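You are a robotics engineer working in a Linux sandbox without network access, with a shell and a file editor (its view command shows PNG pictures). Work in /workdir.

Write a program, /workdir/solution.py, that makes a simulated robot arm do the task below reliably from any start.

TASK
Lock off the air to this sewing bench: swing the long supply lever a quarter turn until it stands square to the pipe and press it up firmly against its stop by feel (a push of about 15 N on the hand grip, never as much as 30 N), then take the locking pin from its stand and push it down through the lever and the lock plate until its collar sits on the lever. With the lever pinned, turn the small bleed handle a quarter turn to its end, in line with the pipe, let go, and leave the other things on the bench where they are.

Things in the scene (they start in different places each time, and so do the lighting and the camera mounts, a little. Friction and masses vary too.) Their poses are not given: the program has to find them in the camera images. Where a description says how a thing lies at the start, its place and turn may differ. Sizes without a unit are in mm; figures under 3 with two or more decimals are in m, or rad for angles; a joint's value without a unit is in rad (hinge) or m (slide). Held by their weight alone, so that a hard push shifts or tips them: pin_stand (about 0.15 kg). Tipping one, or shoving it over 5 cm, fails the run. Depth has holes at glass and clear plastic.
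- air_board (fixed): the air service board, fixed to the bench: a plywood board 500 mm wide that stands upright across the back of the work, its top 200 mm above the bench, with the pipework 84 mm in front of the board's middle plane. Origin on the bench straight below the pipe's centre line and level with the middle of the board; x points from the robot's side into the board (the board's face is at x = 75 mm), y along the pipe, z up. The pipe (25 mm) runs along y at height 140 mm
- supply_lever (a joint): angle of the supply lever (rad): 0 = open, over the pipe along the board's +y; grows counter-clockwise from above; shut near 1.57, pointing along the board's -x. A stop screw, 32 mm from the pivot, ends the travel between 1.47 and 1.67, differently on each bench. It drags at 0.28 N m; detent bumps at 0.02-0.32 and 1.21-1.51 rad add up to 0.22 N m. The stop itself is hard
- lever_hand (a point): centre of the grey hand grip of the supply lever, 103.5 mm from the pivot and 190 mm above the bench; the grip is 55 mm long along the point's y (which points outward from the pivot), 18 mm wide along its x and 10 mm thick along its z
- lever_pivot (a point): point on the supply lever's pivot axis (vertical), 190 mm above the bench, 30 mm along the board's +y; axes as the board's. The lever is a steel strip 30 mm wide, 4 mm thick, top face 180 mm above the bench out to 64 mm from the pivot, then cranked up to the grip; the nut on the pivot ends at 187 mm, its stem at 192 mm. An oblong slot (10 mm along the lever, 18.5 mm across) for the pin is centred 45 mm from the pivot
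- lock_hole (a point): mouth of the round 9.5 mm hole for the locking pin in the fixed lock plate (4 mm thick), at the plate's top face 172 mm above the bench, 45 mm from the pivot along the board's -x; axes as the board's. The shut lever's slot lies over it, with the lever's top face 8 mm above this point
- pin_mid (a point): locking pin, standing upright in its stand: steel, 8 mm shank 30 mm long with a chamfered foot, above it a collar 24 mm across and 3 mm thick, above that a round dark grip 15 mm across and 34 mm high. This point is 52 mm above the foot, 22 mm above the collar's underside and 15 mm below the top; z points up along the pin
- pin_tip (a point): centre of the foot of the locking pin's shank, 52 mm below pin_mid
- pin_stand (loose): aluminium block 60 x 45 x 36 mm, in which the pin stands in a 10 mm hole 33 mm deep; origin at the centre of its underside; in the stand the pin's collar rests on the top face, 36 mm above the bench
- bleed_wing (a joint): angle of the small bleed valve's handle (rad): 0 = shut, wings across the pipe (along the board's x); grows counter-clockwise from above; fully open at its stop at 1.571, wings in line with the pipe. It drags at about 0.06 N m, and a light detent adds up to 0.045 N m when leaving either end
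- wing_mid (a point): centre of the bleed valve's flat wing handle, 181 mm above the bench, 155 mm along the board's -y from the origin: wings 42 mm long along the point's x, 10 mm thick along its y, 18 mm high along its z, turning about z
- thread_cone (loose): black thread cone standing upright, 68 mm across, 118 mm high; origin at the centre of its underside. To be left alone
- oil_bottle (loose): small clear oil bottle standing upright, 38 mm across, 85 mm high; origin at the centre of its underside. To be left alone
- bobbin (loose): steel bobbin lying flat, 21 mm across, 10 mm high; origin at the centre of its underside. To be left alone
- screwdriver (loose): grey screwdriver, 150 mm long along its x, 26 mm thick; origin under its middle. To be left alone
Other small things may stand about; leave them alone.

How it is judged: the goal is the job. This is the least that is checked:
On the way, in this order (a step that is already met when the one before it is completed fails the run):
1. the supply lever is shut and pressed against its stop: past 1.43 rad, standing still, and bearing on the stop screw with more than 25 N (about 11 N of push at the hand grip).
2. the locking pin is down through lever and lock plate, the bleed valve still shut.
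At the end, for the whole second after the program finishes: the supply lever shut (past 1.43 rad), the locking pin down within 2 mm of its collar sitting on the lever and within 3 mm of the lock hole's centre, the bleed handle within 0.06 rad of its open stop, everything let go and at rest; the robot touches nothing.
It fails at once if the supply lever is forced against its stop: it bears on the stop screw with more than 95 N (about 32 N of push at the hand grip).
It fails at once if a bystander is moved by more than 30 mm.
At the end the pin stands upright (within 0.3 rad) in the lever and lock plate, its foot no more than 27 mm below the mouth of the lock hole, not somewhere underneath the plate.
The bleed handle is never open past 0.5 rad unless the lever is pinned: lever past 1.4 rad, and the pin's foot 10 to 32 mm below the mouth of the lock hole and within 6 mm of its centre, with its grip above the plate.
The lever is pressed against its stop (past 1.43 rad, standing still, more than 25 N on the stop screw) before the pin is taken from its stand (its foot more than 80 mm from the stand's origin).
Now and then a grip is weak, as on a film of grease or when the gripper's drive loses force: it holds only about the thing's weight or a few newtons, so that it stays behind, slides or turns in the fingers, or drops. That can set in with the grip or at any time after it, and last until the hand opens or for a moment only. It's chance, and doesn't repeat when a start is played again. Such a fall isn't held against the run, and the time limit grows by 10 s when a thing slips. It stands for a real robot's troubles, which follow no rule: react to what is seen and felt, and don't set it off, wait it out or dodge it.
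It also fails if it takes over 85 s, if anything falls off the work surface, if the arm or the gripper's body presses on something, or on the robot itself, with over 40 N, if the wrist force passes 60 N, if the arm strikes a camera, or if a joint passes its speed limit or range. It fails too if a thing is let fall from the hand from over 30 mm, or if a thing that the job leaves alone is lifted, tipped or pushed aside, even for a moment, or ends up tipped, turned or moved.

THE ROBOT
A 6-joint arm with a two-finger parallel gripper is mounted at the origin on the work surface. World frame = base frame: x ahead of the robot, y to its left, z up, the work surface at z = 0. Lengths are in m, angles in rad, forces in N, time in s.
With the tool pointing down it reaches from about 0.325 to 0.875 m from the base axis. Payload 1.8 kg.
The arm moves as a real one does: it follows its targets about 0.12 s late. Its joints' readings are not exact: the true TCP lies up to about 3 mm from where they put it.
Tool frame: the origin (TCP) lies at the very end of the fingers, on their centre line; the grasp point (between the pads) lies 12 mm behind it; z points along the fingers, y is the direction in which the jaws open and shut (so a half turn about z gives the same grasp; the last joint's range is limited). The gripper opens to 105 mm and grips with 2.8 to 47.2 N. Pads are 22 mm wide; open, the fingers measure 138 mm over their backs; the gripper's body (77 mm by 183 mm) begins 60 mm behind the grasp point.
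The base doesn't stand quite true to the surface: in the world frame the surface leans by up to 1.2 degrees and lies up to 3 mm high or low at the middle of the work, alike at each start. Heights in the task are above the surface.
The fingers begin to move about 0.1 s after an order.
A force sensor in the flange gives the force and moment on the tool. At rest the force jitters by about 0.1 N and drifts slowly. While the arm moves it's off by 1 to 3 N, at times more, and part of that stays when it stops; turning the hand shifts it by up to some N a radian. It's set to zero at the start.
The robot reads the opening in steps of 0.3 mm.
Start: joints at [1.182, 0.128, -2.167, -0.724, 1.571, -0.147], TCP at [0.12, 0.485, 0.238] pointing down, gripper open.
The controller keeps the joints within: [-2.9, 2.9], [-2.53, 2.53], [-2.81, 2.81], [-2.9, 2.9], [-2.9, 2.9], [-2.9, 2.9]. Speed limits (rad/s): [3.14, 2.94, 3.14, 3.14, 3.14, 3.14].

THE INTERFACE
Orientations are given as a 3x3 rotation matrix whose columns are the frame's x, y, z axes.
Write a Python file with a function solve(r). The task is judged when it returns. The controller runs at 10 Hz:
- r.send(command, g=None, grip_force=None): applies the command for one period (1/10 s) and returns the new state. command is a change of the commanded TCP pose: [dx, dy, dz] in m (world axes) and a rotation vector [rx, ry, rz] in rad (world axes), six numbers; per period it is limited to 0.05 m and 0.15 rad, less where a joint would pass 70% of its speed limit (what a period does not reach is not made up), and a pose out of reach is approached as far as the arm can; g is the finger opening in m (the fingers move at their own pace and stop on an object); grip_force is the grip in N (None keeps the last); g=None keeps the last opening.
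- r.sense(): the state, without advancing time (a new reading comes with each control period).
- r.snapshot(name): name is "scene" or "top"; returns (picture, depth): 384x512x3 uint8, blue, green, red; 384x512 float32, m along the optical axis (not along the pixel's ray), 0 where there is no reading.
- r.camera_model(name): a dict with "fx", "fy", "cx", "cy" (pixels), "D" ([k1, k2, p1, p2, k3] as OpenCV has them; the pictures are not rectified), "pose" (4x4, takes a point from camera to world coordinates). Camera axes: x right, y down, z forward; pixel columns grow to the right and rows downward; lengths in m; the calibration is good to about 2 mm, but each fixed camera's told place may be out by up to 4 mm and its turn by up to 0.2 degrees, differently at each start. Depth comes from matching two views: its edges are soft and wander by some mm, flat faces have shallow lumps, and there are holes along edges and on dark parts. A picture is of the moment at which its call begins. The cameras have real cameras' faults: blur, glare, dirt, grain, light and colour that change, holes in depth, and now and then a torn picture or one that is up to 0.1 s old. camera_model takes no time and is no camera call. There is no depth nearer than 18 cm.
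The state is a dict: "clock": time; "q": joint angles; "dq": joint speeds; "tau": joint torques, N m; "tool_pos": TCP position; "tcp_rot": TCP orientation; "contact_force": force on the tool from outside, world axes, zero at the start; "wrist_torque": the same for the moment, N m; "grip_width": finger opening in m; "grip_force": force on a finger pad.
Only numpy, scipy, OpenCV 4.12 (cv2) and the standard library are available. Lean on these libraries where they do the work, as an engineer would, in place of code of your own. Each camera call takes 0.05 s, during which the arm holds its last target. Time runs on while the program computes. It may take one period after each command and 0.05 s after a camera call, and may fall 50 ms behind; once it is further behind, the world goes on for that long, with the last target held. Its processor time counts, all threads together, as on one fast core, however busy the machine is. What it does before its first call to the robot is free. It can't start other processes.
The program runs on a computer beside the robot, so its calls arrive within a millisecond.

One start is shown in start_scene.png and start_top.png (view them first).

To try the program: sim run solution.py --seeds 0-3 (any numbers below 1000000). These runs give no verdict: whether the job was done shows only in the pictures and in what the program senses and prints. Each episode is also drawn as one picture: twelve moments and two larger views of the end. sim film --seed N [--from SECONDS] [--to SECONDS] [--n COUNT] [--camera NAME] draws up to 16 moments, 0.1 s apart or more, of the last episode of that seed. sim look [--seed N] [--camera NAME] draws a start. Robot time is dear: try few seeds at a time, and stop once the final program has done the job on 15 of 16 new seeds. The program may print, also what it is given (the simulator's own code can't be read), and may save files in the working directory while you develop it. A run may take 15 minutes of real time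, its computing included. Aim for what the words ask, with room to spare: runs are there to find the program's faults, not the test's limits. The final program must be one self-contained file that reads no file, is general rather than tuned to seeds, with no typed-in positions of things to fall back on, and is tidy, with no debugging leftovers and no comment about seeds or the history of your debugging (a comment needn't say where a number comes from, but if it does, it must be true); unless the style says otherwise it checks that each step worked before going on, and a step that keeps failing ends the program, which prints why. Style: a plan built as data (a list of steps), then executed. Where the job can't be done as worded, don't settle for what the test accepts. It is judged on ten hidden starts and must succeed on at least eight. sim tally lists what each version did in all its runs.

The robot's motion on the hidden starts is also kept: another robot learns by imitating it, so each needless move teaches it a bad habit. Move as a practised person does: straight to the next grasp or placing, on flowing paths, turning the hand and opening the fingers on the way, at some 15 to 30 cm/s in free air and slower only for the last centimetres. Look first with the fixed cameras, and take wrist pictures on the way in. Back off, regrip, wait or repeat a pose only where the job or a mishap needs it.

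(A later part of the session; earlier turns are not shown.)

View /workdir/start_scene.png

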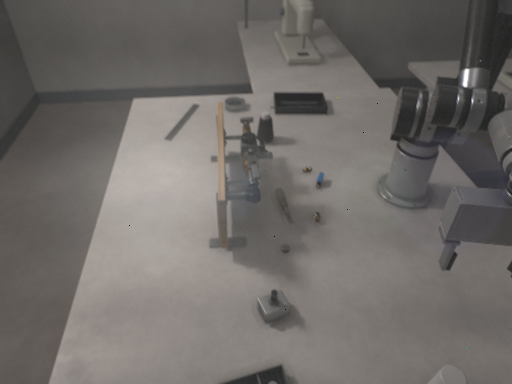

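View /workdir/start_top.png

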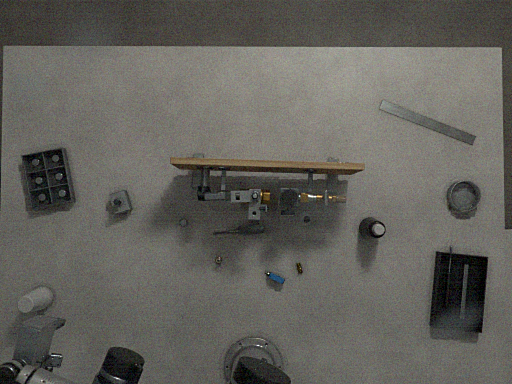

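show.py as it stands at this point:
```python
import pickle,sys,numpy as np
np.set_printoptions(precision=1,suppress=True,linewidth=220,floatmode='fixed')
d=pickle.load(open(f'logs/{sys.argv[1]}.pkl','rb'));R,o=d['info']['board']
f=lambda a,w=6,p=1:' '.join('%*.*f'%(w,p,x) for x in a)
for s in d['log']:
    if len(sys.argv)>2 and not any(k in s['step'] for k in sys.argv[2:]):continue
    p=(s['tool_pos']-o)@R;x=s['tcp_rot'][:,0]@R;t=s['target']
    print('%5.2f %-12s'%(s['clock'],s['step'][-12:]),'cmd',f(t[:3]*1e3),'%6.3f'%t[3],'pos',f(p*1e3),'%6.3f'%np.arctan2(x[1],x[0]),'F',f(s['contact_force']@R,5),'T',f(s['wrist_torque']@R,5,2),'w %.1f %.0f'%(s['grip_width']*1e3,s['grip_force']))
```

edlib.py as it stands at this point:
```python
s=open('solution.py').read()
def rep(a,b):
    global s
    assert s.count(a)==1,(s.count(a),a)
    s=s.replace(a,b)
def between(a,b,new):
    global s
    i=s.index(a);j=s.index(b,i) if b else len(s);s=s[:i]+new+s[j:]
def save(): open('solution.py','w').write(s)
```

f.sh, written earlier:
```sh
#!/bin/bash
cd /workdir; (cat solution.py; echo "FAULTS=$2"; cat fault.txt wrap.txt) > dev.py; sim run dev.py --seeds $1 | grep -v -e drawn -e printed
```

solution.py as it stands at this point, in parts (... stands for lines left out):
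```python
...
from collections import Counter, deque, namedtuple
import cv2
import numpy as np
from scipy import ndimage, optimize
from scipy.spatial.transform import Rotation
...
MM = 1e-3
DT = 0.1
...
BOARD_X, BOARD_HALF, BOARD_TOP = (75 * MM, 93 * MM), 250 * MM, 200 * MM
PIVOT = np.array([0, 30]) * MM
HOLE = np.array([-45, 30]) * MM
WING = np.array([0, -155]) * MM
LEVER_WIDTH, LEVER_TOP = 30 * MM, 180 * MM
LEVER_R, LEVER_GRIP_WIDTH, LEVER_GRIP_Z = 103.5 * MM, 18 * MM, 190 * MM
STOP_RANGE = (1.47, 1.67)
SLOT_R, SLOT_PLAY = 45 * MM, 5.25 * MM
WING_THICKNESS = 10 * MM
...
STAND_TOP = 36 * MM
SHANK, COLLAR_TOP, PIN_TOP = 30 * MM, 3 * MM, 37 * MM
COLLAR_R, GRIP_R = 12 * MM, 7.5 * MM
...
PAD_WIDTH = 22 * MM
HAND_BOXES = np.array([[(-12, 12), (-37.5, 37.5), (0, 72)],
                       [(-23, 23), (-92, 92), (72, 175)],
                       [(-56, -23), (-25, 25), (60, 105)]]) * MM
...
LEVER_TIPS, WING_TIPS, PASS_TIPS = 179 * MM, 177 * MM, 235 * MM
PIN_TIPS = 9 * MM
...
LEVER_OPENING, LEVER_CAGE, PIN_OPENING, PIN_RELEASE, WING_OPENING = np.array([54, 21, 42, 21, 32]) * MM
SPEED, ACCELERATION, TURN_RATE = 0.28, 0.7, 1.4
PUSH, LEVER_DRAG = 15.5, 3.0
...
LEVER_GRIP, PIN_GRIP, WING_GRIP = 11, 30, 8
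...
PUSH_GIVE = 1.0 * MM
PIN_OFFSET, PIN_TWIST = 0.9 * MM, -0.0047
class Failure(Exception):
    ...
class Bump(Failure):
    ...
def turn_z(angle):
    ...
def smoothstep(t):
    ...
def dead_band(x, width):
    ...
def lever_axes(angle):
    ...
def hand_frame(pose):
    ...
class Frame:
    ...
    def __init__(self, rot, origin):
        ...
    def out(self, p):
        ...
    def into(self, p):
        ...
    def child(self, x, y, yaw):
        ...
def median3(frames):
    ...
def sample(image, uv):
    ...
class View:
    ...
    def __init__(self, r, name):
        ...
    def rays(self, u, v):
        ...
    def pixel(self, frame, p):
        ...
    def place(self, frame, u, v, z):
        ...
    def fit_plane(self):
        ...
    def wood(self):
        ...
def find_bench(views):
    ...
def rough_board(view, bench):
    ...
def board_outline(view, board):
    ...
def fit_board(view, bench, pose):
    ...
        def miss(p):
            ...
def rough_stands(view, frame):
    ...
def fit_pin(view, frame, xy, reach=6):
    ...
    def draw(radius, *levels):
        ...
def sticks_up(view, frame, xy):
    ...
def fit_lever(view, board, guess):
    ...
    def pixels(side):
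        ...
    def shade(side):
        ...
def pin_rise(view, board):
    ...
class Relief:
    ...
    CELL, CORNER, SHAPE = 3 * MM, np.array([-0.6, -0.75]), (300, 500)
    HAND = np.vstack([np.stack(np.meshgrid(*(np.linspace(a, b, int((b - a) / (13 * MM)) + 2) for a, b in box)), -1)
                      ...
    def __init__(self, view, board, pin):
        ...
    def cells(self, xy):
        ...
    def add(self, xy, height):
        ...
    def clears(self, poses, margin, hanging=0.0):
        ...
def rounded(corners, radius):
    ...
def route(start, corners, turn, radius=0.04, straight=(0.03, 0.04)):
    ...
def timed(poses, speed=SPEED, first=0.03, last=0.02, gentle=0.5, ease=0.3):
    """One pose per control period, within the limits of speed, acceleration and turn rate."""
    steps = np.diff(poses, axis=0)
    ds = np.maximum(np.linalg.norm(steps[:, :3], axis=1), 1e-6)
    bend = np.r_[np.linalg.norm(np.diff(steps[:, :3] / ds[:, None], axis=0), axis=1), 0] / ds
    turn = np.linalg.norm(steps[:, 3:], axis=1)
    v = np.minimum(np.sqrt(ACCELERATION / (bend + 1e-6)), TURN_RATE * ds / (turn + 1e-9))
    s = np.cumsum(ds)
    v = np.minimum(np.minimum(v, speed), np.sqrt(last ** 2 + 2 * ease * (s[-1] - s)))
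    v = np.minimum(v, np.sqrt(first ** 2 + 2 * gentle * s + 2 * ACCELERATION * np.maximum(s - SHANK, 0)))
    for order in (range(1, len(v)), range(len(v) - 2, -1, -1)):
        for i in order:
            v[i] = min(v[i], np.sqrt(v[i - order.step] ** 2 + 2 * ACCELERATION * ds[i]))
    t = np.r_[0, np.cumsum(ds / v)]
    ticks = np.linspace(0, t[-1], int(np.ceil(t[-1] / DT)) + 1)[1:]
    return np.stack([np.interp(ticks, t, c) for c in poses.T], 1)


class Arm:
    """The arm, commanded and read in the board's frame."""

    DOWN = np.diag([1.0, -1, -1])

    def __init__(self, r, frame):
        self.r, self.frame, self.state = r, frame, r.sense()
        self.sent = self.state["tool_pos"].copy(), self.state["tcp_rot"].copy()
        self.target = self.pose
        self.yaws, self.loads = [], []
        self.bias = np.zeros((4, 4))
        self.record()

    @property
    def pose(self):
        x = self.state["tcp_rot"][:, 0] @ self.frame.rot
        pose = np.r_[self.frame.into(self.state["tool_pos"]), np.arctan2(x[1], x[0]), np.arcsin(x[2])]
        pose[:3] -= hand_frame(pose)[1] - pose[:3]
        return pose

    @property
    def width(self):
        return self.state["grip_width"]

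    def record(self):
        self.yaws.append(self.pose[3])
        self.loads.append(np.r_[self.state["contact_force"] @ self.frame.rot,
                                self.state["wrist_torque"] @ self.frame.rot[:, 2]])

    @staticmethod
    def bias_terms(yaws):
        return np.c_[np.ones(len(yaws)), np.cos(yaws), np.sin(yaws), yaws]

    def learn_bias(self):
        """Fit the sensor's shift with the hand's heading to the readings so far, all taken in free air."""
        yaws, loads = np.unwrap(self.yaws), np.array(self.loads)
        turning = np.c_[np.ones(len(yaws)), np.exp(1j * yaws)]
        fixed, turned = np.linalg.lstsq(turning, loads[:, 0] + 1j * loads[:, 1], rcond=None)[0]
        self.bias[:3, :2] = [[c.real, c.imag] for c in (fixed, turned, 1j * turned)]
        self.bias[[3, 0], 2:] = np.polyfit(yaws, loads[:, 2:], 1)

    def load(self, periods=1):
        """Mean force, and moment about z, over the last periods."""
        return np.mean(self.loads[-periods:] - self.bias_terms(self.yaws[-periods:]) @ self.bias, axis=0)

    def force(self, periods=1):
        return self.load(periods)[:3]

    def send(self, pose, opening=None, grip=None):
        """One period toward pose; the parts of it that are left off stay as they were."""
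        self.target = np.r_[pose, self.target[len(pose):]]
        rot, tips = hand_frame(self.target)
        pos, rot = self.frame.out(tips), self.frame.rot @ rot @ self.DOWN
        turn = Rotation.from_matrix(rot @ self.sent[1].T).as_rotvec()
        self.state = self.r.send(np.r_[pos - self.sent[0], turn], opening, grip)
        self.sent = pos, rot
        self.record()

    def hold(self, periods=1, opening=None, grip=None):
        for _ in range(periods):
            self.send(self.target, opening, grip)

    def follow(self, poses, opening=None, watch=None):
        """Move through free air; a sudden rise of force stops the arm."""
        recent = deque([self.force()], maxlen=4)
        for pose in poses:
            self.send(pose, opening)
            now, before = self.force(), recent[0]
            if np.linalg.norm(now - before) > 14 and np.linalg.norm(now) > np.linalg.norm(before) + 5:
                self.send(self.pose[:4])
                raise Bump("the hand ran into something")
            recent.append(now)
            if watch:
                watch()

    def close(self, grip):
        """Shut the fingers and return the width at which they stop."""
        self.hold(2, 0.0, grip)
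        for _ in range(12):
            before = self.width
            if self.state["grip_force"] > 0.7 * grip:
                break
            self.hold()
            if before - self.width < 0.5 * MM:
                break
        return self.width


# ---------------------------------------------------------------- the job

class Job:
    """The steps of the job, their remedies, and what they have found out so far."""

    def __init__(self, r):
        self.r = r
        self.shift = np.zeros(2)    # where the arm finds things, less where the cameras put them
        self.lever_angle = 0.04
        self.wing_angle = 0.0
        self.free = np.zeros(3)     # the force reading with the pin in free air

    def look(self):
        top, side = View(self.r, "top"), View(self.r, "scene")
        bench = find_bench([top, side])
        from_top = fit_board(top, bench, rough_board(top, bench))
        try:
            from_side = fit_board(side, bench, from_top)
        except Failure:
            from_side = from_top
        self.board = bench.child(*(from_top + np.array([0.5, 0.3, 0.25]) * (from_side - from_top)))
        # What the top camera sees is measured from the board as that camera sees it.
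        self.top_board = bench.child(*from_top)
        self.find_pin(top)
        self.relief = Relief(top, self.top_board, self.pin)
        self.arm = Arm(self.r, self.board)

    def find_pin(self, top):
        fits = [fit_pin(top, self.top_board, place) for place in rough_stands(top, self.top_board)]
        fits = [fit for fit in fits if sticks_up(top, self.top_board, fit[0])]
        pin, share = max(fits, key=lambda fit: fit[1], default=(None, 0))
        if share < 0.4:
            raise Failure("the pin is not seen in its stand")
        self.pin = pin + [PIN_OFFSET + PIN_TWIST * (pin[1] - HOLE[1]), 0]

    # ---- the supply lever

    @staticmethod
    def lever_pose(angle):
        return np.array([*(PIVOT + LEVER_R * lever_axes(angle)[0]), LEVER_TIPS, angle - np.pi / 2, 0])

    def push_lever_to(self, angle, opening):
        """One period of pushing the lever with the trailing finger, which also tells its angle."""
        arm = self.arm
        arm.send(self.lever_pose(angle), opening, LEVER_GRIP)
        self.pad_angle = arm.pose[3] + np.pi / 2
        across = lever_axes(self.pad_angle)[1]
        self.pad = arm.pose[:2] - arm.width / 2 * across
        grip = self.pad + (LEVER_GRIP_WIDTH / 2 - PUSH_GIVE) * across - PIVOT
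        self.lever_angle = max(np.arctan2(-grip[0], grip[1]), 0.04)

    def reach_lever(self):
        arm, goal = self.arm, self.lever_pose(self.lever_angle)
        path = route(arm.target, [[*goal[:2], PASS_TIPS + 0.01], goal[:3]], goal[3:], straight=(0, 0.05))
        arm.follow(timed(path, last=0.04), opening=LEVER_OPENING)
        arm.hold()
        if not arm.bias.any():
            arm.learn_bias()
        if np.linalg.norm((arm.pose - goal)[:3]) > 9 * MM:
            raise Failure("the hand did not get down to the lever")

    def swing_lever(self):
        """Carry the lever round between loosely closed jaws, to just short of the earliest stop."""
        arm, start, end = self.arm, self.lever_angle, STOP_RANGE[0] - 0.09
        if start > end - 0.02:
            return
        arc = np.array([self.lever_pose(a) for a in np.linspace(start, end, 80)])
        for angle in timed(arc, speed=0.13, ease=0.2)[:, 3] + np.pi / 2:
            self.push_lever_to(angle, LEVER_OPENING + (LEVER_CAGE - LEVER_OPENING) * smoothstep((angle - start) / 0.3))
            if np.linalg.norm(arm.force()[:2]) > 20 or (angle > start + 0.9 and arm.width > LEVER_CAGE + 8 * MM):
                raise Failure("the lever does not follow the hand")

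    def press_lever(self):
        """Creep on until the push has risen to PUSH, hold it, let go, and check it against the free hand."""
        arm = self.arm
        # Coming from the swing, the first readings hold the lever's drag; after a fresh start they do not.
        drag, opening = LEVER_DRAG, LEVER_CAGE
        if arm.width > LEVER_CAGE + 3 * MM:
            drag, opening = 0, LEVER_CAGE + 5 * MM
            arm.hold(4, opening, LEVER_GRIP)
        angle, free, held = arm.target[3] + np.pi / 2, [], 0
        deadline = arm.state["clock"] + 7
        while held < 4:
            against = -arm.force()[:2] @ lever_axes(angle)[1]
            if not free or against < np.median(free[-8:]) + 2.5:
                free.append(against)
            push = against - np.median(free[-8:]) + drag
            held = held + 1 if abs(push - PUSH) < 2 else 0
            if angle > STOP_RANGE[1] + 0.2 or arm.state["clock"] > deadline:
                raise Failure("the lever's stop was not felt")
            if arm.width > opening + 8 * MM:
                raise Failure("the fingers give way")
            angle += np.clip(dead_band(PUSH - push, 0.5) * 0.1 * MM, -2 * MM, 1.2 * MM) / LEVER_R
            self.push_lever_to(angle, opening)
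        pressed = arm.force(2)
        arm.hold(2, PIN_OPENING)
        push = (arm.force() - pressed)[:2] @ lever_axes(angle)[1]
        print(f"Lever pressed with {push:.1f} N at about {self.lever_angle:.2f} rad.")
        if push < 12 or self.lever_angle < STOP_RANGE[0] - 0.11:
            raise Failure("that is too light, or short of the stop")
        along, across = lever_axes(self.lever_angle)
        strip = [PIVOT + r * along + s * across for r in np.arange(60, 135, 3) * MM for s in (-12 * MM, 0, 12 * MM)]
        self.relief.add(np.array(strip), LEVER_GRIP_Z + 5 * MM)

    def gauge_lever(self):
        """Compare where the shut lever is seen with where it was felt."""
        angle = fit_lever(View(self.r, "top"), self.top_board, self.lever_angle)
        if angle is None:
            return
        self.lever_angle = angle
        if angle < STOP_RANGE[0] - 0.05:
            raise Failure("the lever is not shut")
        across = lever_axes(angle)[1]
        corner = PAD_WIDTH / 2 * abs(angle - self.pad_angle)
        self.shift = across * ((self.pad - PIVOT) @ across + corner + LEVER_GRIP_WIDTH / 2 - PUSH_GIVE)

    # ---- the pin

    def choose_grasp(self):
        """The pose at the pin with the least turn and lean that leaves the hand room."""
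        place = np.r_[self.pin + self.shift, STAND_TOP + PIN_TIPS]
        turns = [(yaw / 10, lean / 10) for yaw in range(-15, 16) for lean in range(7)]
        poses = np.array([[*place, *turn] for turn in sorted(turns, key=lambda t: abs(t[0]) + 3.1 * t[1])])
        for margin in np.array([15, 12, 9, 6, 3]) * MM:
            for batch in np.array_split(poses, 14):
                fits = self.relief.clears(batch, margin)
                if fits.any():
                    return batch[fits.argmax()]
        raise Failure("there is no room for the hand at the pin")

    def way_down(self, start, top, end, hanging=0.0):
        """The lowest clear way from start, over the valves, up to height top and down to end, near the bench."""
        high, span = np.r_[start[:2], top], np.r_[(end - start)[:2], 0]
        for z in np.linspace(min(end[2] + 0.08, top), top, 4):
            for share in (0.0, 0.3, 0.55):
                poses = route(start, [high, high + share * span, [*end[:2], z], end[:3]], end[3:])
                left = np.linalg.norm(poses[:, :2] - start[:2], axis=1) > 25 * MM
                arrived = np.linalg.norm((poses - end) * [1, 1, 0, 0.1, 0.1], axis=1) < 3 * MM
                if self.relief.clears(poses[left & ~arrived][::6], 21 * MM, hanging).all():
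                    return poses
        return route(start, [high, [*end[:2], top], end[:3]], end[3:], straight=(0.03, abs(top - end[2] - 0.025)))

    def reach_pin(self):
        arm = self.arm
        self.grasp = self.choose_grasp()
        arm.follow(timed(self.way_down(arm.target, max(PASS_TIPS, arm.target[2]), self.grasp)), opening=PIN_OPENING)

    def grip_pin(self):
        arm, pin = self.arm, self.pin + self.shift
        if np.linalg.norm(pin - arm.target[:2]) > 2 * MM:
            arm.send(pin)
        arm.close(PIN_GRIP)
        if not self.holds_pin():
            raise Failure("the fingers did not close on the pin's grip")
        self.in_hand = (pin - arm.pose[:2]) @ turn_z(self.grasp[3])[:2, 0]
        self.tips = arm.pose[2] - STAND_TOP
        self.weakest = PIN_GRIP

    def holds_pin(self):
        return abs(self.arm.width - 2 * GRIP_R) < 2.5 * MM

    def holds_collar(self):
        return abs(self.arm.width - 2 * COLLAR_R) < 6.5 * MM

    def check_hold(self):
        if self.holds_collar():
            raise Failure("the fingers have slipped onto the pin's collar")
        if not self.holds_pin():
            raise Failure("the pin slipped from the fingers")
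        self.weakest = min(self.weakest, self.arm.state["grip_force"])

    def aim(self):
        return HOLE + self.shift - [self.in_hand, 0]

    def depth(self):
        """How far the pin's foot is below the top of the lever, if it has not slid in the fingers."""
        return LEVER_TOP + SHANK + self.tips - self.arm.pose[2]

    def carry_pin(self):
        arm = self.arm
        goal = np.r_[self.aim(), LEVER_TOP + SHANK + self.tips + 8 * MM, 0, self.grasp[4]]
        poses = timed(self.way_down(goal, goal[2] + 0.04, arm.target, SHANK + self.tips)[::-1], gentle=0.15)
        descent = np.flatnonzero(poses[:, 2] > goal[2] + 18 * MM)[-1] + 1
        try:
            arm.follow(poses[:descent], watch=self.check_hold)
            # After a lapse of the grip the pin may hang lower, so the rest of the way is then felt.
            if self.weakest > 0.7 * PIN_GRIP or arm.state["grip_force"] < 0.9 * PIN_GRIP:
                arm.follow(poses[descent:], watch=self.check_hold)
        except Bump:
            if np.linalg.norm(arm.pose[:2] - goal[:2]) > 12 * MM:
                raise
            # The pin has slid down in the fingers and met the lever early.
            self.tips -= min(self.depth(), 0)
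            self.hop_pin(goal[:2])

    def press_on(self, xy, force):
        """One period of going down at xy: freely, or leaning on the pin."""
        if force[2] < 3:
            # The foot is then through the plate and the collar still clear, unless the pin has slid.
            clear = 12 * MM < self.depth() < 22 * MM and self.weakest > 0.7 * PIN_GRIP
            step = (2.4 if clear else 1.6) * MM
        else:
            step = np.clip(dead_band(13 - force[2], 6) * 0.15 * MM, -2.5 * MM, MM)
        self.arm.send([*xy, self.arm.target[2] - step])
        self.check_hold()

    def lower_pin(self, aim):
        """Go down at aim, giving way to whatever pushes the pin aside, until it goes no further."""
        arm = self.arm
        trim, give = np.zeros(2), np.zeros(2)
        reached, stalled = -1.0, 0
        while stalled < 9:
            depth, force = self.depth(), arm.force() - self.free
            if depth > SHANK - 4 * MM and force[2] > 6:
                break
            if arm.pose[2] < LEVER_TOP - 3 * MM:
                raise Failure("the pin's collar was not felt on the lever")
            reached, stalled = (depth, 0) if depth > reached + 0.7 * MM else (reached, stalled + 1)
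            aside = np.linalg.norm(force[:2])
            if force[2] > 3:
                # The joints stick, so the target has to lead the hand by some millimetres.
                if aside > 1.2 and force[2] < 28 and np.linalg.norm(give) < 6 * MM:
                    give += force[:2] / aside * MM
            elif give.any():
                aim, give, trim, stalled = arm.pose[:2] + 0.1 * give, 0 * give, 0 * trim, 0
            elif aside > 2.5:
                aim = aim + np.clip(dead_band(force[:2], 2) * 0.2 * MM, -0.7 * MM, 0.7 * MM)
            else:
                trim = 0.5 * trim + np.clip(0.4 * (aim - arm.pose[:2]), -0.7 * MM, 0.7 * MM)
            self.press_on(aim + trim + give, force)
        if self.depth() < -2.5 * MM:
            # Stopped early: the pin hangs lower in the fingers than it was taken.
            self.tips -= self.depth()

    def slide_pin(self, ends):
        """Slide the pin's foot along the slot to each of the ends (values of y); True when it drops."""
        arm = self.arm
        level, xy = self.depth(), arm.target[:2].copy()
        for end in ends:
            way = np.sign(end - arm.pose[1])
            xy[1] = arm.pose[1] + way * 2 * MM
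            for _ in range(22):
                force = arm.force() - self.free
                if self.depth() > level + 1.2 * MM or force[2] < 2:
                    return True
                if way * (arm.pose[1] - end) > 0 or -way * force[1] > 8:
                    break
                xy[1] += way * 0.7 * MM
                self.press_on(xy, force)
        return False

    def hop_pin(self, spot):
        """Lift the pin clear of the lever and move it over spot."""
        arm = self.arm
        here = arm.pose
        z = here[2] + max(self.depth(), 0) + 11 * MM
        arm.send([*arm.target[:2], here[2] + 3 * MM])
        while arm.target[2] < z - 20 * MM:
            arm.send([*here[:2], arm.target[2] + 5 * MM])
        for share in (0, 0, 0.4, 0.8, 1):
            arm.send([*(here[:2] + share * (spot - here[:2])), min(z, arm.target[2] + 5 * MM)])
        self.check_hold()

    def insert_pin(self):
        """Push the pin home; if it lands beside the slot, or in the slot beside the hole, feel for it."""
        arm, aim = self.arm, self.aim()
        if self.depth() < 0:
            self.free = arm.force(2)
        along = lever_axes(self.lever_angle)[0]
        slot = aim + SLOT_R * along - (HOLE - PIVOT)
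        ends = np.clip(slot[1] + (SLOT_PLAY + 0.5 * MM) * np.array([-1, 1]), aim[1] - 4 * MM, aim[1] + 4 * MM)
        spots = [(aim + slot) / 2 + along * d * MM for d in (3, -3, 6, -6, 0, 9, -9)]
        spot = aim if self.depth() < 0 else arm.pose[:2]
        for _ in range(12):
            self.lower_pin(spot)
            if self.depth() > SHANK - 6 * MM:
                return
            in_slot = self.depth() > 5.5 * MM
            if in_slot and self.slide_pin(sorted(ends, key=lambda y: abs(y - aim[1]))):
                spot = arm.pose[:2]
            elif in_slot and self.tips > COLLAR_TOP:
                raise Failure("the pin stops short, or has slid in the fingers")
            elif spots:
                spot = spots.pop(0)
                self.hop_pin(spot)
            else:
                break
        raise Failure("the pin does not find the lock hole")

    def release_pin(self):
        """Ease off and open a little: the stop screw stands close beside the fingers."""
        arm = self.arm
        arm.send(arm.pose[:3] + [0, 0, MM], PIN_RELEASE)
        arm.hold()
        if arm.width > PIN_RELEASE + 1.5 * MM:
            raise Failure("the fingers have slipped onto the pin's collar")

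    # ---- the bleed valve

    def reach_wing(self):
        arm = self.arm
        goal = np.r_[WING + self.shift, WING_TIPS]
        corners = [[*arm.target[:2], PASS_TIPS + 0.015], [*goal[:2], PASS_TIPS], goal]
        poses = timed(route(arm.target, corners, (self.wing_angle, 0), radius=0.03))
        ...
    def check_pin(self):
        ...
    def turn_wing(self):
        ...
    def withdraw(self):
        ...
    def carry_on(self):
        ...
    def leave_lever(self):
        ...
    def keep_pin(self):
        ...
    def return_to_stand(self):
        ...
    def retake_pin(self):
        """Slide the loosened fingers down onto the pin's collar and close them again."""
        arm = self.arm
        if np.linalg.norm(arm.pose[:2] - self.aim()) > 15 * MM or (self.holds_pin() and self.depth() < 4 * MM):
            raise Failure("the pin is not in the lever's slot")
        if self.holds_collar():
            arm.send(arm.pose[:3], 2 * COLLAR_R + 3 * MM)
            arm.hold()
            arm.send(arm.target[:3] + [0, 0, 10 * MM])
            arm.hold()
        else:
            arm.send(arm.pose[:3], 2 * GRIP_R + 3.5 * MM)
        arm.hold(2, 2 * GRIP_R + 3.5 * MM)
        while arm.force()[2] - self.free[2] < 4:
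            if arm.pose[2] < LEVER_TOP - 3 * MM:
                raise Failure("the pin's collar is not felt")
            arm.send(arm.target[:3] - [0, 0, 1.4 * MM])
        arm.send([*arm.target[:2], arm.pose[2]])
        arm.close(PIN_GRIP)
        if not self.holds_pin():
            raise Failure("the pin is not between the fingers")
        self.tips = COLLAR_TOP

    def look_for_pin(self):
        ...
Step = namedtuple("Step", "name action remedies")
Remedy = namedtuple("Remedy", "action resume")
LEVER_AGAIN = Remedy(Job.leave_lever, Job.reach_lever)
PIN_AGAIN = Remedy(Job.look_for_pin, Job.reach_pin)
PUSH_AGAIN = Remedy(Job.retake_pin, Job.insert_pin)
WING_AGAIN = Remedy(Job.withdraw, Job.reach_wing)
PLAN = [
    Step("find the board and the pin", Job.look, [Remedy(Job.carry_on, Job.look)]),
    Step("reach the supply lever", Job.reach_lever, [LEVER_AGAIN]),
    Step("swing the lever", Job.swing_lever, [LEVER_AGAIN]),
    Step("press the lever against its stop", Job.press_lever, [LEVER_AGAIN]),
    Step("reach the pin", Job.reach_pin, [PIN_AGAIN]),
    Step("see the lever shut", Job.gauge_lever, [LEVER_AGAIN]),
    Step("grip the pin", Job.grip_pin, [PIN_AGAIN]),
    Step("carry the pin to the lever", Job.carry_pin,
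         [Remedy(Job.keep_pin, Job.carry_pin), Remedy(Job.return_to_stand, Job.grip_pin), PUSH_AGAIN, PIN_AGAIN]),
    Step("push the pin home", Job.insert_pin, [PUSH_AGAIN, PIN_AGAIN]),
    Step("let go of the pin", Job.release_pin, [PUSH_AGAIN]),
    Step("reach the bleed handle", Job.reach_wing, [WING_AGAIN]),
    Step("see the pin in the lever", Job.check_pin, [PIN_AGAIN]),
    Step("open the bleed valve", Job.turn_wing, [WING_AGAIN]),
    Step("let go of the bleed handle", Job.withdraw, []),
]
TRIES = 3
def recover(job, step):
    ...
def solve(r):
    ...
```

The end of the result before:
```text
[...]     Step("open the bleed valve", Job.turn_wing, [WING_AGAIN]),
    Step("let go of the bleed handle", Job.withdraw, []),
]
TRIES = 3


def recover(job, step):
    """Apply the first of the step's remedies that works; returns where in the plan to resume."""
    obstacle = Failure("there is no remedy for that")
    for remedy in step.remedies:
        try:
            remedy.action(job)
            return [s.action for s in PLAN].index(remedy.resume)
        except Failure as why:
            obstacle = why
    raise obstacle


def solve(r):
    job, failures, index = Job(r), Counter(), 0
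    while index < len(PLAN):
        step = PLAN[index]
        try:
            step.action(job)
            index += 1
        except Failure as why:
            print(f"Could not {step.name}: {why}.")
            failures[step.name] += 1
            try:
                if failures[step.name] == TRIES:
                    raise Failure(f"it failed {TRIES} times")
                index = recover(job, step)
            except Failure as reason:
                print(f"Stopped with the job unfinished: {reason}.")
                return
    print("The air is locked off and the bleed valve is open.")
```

```bash
cd /workdir && python3 - <<'EOF'
s=open('/workdir/fault.txt').read()
s=s.replace("    _send(self,pose,opening,grip)\nArm","""        if F=='wedge' and st==0 and 'lower_pin' in names and z<.192:
            _S[F]=1;p=self.target.copy();p[2]=z
            for i in range(3):_send(self,p,.0265)
            for i in range(9):_send(self,[*p[:2],max(.1805,z-.002*i)])
            for i in range(3):_send(self,self.target,0,2.8)
            pose=self.target
    _send(self,pose,opening,grip)\nArm""")
open('/workdir/fault.txt','w').write(s)
EOF
./f.sh 504 "['wedge']"; sim tally | tail -2;  python3 show.py 1a0b insert retake release reach_wing | cut -c1-150 | sed -n 20,75p
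```

```text
seed 504: ran (23.5 s)
  peaks (forces smoothed over 0.04 s; joint_speed as a share of its limit): {'wrist_N': 19.6, 'joint_speed': 0.47}
    Lever pressed with 15.1 N at about 1.49 rad.
    The air is locked off and the bleed valve is open.
    LOG 1a0b
1 run
version 27, dev.py: 1 runs, on seeds 504; peak wrist force 20 N, highest fall 0 mm, largest shift of a thing to be left alone 0 mm
The program as it stands hasn't run.
14.25 pin/press_on cmd  -45.7   29.8  192.4  0.000 pos  -45.3   30.3  196.1 -0.000 F   0.2  -2.9  -0.0 T -0.55 -0.19 -0.03 w 14.3 30
14.35 pin/press_on cmd  -45.7   29.7  190.8  0.000 pos  -45.3   30.3  193.7 -0.000 F   0.2  -3.6   0.5 T -0.62 -0.23 -0.02 w 14.3 30
14.45 pin/press_on cmd  -45.7   29.4  189.2  0.000 pos  -45.3   30.3  191.9 -0.000 F   0.3  -3.7  -0.2 T -0.65 -0.22 -0.02 w 14.3 30
14.55 pin/press_on cmd  -45.7   29.4  191.9  0.000 pos  -45.4   30.2  190.6 -0.000 F   1.3  -3.9   0.1 T -0.67 -0.34 -0.03 w 14.3 30
14.65 pin/press_on cmd  -45.7   29.4  191.9  0.000 pos  -45.4   30.3  190.5  0.000 F  -0.6  -0.5   0.1 T -0.01  0.01 -0.02 w 23.7 0
14.75 pin/press_on cmd  -45.7   29.4  191.9  0.000 pos  -45.4   30.4  190.5  0.001 F  -0.4  -0.5   0.5 T -0.02 -0.00 -0.02 w 26.3 0
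14.85 pin/press_on cmd  -45.7   29.4  191.9  0.000 pos  -46.1   30.7  189.8  0.001 F  -0.9  -0.8   0.1 T -0.01  0.02 -0.03 w 26.5 0
14.95 pin/press_on cmd  -45.7   29.4  189.9  0.000 pos  -46.2   30.8  190.3  0.001 F  -0.8  -0.9   0.2 T -0.02  0.02 -0.02 w 26.5 0
15.05 pin/press_on cmd  -45.7   29.4  187.9  0.000 pos  -46.2   30.8  190.3  0.001 F  -1.0  -1.0  -0.2 T -0.01  0.02 -0.03 w 26.5 0
15.15 pin/press_on cmd  -45.7   29.4  185.9  0.000 pos  -45.1   30.1  191.4  0.001 F  -0.4  -0.4   1.2 T -0.02  0.01 -0.03 w 26.5 0
15.25 pin/press_on cmd  -45.7   29.4  183.9  0.000 pos  -44.4   29.8  190.6  0.001 F  -0.7  -1.3   1.4 T -0.03  0.01 -0.03 w 26.5 0
15.35 pin/press_on cmd  -45.7   29.4  181.9  0.000 pos  -45.0   30.1  186.9  0.001 F  -1.1  -0.4   0.2 T -0.01  0.02 -0.01 w 26.5 0
15.45 pin/press_on cmd  -45.7   29.4  180.5  0.000 pos  -45.3   30.3  183.6  0.001 F  -2.0  -0.3   0.1 T -0.01  0.03 -0.02 w 26.5 0
15.55 pin/press_on cmd  -45.7   29.4  180.5  0.000 pos  -45.5   30.4  181.6  0.001 F  -1.2  -0.7  -0.0 T -0.01  0.02 -0.02 w 26.5 0
15.65 pin/press_on cmd  -45.7   29.4  180.5  0.000 pos  -45.5   30.4  181.2  0.001 F  -1.3  -0.2   0.3 T -0.01  0.02 -0.02 w 26.5 0
15.75 pin/press_on cmd  -45.7   29.4  180.5  0.000 pos  -45.4   30.3  181.3  0.001 F  -0.9  -0.3   0.2 T -0.01  0.01 -0.01 w 26.5 0
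15.85 pin/press_on cmd  -45.7   29.4  180.5  0.000 pos  -45.3   30.2  181.3  0.001 F  -1.2  -1.2   1.8 T -0.31 -0.00 -0.03 w 14.8 3
15.95 pin/press_on cmd  -45.7   29.4  180.5  0.000 pos  -45.3   30.2  181.4  0.001 F  -1.6  -1.8  -0.1 T -0.31  0.05 -0.01 w 14.8 3
16.05 pin/press_on cmd  -45.7   29.4  180.5  0.000 pos  -45.3   30.2  181.4  0.001 F  -1.6  -1.8  -0.0 T -0.31  0.06 -0.01 w 14.8 3
16.15 pin/press_on cmd  -45.7   28.9  178.9  0.000 pos  -45.3   30.2  181.4  0.001 F  -1.7  -1.5  -0.7 T -0.27  0.09 -0.02 w 14.8 3
16.25 pin/press_on cmd  -45.8   28.8  177.3  0.000 pos  -44.7   29.9  181.2  0.002 F  -3.8  -1.3   5.1 T -0.25  0.41 -0.03 w 14.8 3
16.35 pin/press_on cmd  -46.7   28.4  177.1  0.000 pos  -44.1   29.5  180.4  0.003 F  -8.2   0.2  15.3 T  0.16  1.27 -0.02 w 14.8 8
16.45 release_pin  cmd  -44.2   29.5  181.3  0.000 pos  -44.0   29.4  180.3  0.003 F -10.5   0.4  18.2 T  0.24  1.61 -0.02 w 14.8 9
16.55 release_pin  cmd  -44.2   29.5  181.3  0.000 pos  -44.1   29.5  180.2  0.003 F  -5.2  -3.0  18.2 T -0.39  0.57 -0.04 w 15.0 9
16.65 reach_wing   cmd  -44.2   29.5  188.1  0.000 pos  -44.4   29.7  180.3  0.003 F  -0.3  -2.9  12.6 T -0.52 -0.16 -0.03 w 15.0 6
16.75 reach_wing   cmd  -44.2   29.5  199.5  0.000 pos  -47.5   31.5  181.2  0.003 F  -0.8  -0.7  -1.7 T  0.00  0.04 -0.02 w 19.6 0
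16.85 reach_wing   cmd  -44.2   29.5  215.9  0.000 pos  -48.6   32.1  189.6  0.003 F  -1.4   0.2  -1.0 T -0.00  0.02 -0.01 w 20.9 0
16.95 reach_wing   cmd  -43.8   28.1  231.6  0.000 pos  -47.7   31.6  204.9  0.003 F  -0.5  -0.1   0.2 T -0.00  0.01 -0.01 w 20.9 0
17.05 reach_wing   cmd  -42.4   22.3  241.8  0.000 pos  -46.1   30.6  221.8  0.003 F  -1.1  -0.6   0.6 T  0.02  0.01 -0.02 w 20.9 0
17.15 reach_wing   cmd  -39.9   11.8  247.1  0.000 pos  -44.0   25.9  234.5  0.005 F  -1.2   0.3   0.6 T  0.02  0.03 -0.03 w 29.6 0
17.25 reach_wing   cmd  -36.1   -4.3  247.2  0.000 pos  -41.4   16.2  242.0  0.005 F  -1.2   0.1   0.4 T  0.06  0.05 -0.02 w 31.6 0
17.35 reach_wing   cmd  -30.7  -26.8  245.4  0.000 pos  -36.4   -0.3  248.3  0.005 F  -1.5   1.2   1.6 T  0.02  0.01 -0.01 w 31.9 0
17.45 reach_wing   cmd  -24.4  -53.2  243.3  0.000 pos  -31.1  -21.8  247.9  0.004 F  -0.9  -0.4   1.7 T  0.04  0.04 -0.00 w 31.9 0
17.55 reach_wing   cmd  -18.0  -79.7  241.1  0.000 pos  -25.4  -46.8  244.8  0.003 F  -1.2   0.2   1.2 T -0.00  0.00 -0.01 w 31.9 0
17.65 reach_wing   cmd  -12.1 -104.2  239.1  0.000 pos  -19.3  -73.0  241.7  0.002 F  -1.6   0.2  -0.1 T -0.01  0.01 -0.01 w 31.9 0
17.75 reach_wing   cmd   -7.4 -124.0  237.5  0.000 pos  -13.6  -97.6  239.1  0.001 F  -1.1   0.1   0.7 T -0.02  0.01 -0.01 w 31.9 0
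17.85 reach_wing   cmd   -3.9 -138.8  234.3  0.000 pos   -8.9 -118.3  236.7  0.000 F  -1.6   0.3   1.7 T -0.04  0.00 -0.01 w 31.9 0
17.95 reach_wing   cmd   -1.5 -148.8  226.6  0.000 pos   -5.2 -134.1  233.5  0.000 F  -1.5  -1.2   0.7 T -0.05  0.01 -0.03 w 31.9 0
18.05 reach_wing   cmd   -0.2 -154.1  214.0  0.000 pos   -4.0 -143.9  225.3 -0.000 F  -1.0  -1.0   0.1 T -0.04  0.02 -0.02 w 31.9 0
18.15 reach_wing   cmd    0.0 -154.9  201.0  0.000 pos   -2.1 -150.4  214.6 -0.000 F  -1.6  -0.3   0.0 T -0.03  0.02 -0.01 w 31.9 0
18.25 reach_wing   cmd    0.0 -154.9  190.8  0.000 pos    1.1 -155.0  205.3 -0.000 F  -0.7  -1.6   0.6 T -0.05 -0.01 -0.02 w 31.9 0
18.35 reach_wing   cmd    0.0 -154.9  183.5  0.000 pos    1.7 -155.7  195.1  0.000 F  -1.3  -0.8   0.4 T -0.02  0.01 -0.01 w 31.9 0
18.45 reach_wing   cmd    0.0 -154.9  179.0  0.000 pos    1.1 -155.2  186.5  0.000 F  -0.6  -0.8   0.9 T -0.02 -0.00 -0.02 w 31.9 0
18.55 reach_wing   cmd    0.0 -154.9  177.0  0.000 pos    0.7 -154.8  181.1  0.000 F  -1.2  -0.5  -0.2 T -0.01  0.01 -0.01 w 31.9 0
```

```bash
cd /workdir && cat > e18.py <<'EOF'
from edlib import *
between('''        arm.send(arm.pose[:3] + [0, 0, MM], PIN_RELEASE)''','''
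    # ---- the bleed valve''','''        arm.send(arm.pose[:3] + [0, 0, 3 * MM], PIN_RELEASE)
        for _ in range(6):
            arm.hold()
            if abs(arm.width - PIN_RELEASE) < 1.5 * MM:
                return
        raise Failure("the fingers do not come free")
''')
import edlib
edlib.s=edlib.s.replace("arm.pose[2] < LEVER_TOP - 3 * MM","arm.pose[2] < LEVER_TOP - 6 * MM")
save()
EOF
python3 e18.py; sed -i 's/max(.1805,z-.002\*i)/max(.1775,z-.002*i)/; s/range(9):_send(self,\[/range(11):_send(self,[/' fault.txt; ./f.sh 504 "['wedge']"; sim tally | tail -2;  python3 show.py 1a0b insert retake release reach_wing | cut -c1-150 | sed -n 35,75p
```

```text
seed 504: ran (25.2 s)
  peaks (forces smoothed over 0.04 s; joint_speed as a share of its limit): {'wrist_N': 19.74, 'joint_speed': 0.47}
    Lever pressed with 15.1 N at about 1.49 rad.
    Could not push the pin home: the fingers have slipped onto the pin's collar.
    The air is locked off and the bleed valve is open.
    LOG 1a0b
1 run
version 28, dev.py: 1 runs, on seeds 504; peak wrist force 20 N, highest fall 0 mm, largest shift of a thing to be left alone 0 mm
The program as it stands hasn't run.
15.75 pin/press_on cmd  -45.7   29.4  177.5  0.000 pos  -45.5   30.4  178.2  0.001 F  -0.7  -0.3   0.4 T -0.01  0.01 -0.01 w 26.5 0
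15.85 pin/press_on cmd  -45.7   29.4  177.5  0.000 pos  -45.4   30.3  178.3  0.001 F  -0.6  -0.2   0.5 T -0.01  0.00 -0.01 w 26.5 0
15.95 pin/press_on cmd  -45.7   29.4  177.5  0.000 pos  -45.3   30.3  178.3  0.001 F  -0.9  -0.3   0.5 T -0.01  0.00 -0.00 w 26.5 0
16.05 pin/press_on cmd  -45.7   29.4  177.5  0.000 pos  -45.3   30.2  178.4  0.001 F  -1.4  -2.2   0.6 T -0.38  0.10 -0.01 w 23.5 3
16.15 pin/press_on cmd  -45.7   29.4  177.5  0.000 pos  -45.3   30.2  178.4  0.001 F  -1.1  -2.0   0.8 T -0.38  0.10 -0.01 w 23.5 3
16.25 pin/press_on cmd  -45.7   29.4  177.5  0.000 pos  -45.3   30.2  178.4  0.001 F  -1.3  -1.9   0.6 T -0.38  0.10 -0.01 w 23.5 3
16.35 retake_pin   cmd  -45.3   30.2  178.4  0.000 pos  -45.3   30.2  178.4  0.001 F  -1.2  -2.0   0.6 T -0.38  0.10 -0.01 w 23.5 3
16.45 retake_pin   cmd  -45.3   30.2  178.4  0.000 pos  -45.2   30.2  178.4  0.001 F  -1.0  -0.3   0.4 T -0.01  0.01 -0.01 w 26.5 0
16.55 retake_pin   cmd  -45.3   30.2  188.4  0.000 pos  -45.7   30.5  178.2  0.001 F  -0.3  -1.1   1.2 T -0.04 -0.04 -0.02 w 27.0 0
16.65 retake_pin   cmd  -45.3   30.2  188.4  0.000 pos  -48.8   32.3  180.3  0.001 F  -0.8   0.6  -0.9 T  0.02  0.05 -0.01 w 27.0 0
16.75 retake_pin   cmd  -45.3   30.2  188.4  0.000 pos  -46.9   31.1  187.2  0.001 F  -0.7  -0.7  -0.4 T -0.01  0.03 -0.02 w 27.0 0
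16.85 retake_pin   cmd  -45.3   30.2  188.4  0.000 pos  -46.0   30.7  188.9  0.000 F  -1.0   0.0  -0.7 T  0.00  0.03 -0.01 w 20.1 0
16.95 retake_pin   cmd  -45.3   30.2  187.0  0.000 pos  -45.8   30.6  189.1 -0.000 F  -0.8  -0.2  -0.6 T -0.01  0.03 -0.01 w 18.6 0
17.05 retake_pin   cmd  -45.3   30.2  185.6  0.000 pos  -45.8   30.6  189.0 -0.001 F  -0.9  -0.2  -0.3 T -0.01  0.03 -0.00 w 18.6 0
17.15 retake_pin   cmd  -45.3   30.2  184.2  0.000 pos  -45.7   30.5  188.5 -0.001 F  -0.7   0.1  -0.4 T  0.01  0.04 -0.01 w 18.6 0
17.25 retake_pin   cmd  -45.3   30.2  182.8  0.000 pos  -44.5   29.9  187.5 -0.001 F  -0.7  -0.5   0.2 T -0.00  0.02 -0.01 w 18.6 0
17.35 retake_pin   cmd  -45.3   30.2  181.4  0.000 pos  -43.6   29.5  185.9 -0.001 F  -1.2  -0.7   0.2 T -0.02  0.02 -0.02 w 18.6 0
17.45 retake_pin   cmd  -45.3   30.2  180.0  0.000 pos  -42.8   29.0  184.8 -0.001 F  -0.8  -1.0   0.9 T -0.01  0.01 -0.01 w 18.6 0
17.55 retake_pin   cmd  -45.3   30.2  178.6  0.000 pos  -43.3   29.4  182.7 -0.001 F  -1.6  -0.8   0.7 T -0.02  0.01 -0.03 w 18.6 0
17.65 retake_pin   cmd  -45.3   30.2  177.2  0.000 pos  -44.2   29.8  180.6 -0.001 F  -1.3  -0.2   0.9 T -0.02 -0.01 -0.02 w 18.6 0
17.75 retake_pin   cmd  -45.3   30.2  175.8  0.000 pos  -43.6   29.5  179.9 -0.001 F  -2.7   0.4   9.7 T  0.11  0.29 -0.02 w 18.6 4
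17.85 retake_pin   cmd  -45.3   30.2  179.8  0.000 pos  -43.3   29.4  179.7 -0.001 F  -8.5   3.9  18.9 T  0.74  1.39 -0.03 w 18.6 9
17.95 retake_pin   cmd  -45.3   30.2  179.8  0.000 pos  -43.3   29.3  179.7 -0.001 F  -8.6   3.7  18.5 T  0.76  1.40 -0.03 w 18.6 9
18.05 retake_pin   cmd  -45.3   30.2  179.8  0.000 pos  -43.1   29.2  180.1 -0.001 F  -0.5  -2.6  11.8 T -0.36 -0.17 -0.03 w 14.3 49
18.15 release_pin  cmd  -43.2   29.2  183.0  0.000 pos  -43.3   29.4  180.0 -0.001 F   1.5  -2.1  15.5 T -0.25 -0.52 -0.02 w 14.3 49
18.25 release_pin  cmd  -43.2   29.2  183.0  0.000 pos  -44.2   29.9  179.8 -0.001 F   0.7  -1.9   7.9 T -0.18 -0.29 -0.02 w 19.9 4
18.35 reach_wing   cmd  -43.2   29.2  189.7  0.000 pos  -44.9   30.2  179.9 -0.001 F   0.6  -1.9   3.9 T -0.22 -0.33 -0.01 w 20.9 2
18.45 reach_wing   cmd  -43.2   29.2  201.1  0.000 pos  -46.8   31.3  182.4 -0.001 F  -0.7  -0.9  -0.4 T -0.02  0.01 -0.02 w 20.9 0
18.55 reach_wing   cmd  -43.2   29.2  217.2  0.000 pos  -46.3   31.0  193.4 -0.001 F  -1.6  -0.7  -1.1 T -0.02  0.01 -0.02 w 20.9 0
18.65 reach_wing   cmd  -42.9   27.6  232.2  0.000 pos  -45.6   30.6  208.8 -0.001 F  -1.0  -1.1  -2.0 T -0.00  0.03 -0.02 w 20.9 0
18.75 reach_wing   cmd  -41.4   21.6  242.2  0.000 pos  -44.0   29.7  225.1 -0.001 F  -1.3   0.8   0.1 T  0.01  0.04 -0.00 w 20.9 0
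18.85 reach_wing   cmd  -38.9   10.7  247.2  0.000 pos  -41.4   26.6  237.3  0.004 F  -1.3   0.1   1.3 T  0.04  0.02 -0.02 w 29.6 0
18.95 reach_wing   cmd  -35.1   -5.4  247.2  0.000 pos  -38.6   17.0  244.7  0.007 F  -1.3   0.1   1.0 T  0.04  0.04 -0.03 w 31.6 0
19.05 reach_wing   cmd  -29.9  -27.6  245.4  0.000 pos  -34.2   -0.2  250.1  0.006 F  -1.8   0.1   1.8 T  0.02  0.02 -0.02 w 31.9 0
19.15 reach_wing   cmd  -23.7  -54.0  243.2  0.000 pos  -29.3  -21.7  249.0  0.004 F  -1.6   0.2   1.0 T  0.03  0.04 -0.02 w 31.9 0
19.25 reach_wing   cmd  -17.5  -80.4  241.1  0.000 pos  -23.6  -46.8  245.9  0.003 F  -0.8  -0.4   1.9 T -0.02  0.02 -0.01 w 31.9 0
19.35 reach_wing   cmd  -11.8 -104.7  239.1  0.000 pos  -17.6  -72.8  243.0  0.002 F  -1.7  -1.0   0.0 T -0.03  0.01 -0.02 w 31.9 0
19.45 reach_wing   cmd   -7.2 -124.4  237.5  0.000 pos  -12.1  -97.3  240.4  0.001 F  -1.8  -1.3  -0.4 T -0.03  0.01 -0.01 w 31.9 0
19.55 reach_wing   cmd   -3.7 -139.1  234.2  0.000 pos   -7.4 -117.9  238.1  0.000 F  -1.4  -0.9   0.1 T -0.04  0.02 -0.02 w 31.9 0
19.65 reach_wing   cmd   -1.4 -149.0  226.3  0.000 pos   -3.8 -133.6  234.8  0.000 F  -1.0  -0.8  -0.2 T -0.04  0.01 -0.01 w 31.9 0
19.75 reach_wing   cmd   -0.2 -154.2  213.7  0.000 pos   -2.6 -143.5  226.5  0.000 F  -1.5  -1.1   0.0 T -0.04  0.02 -0.02 w 31.9 0
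```

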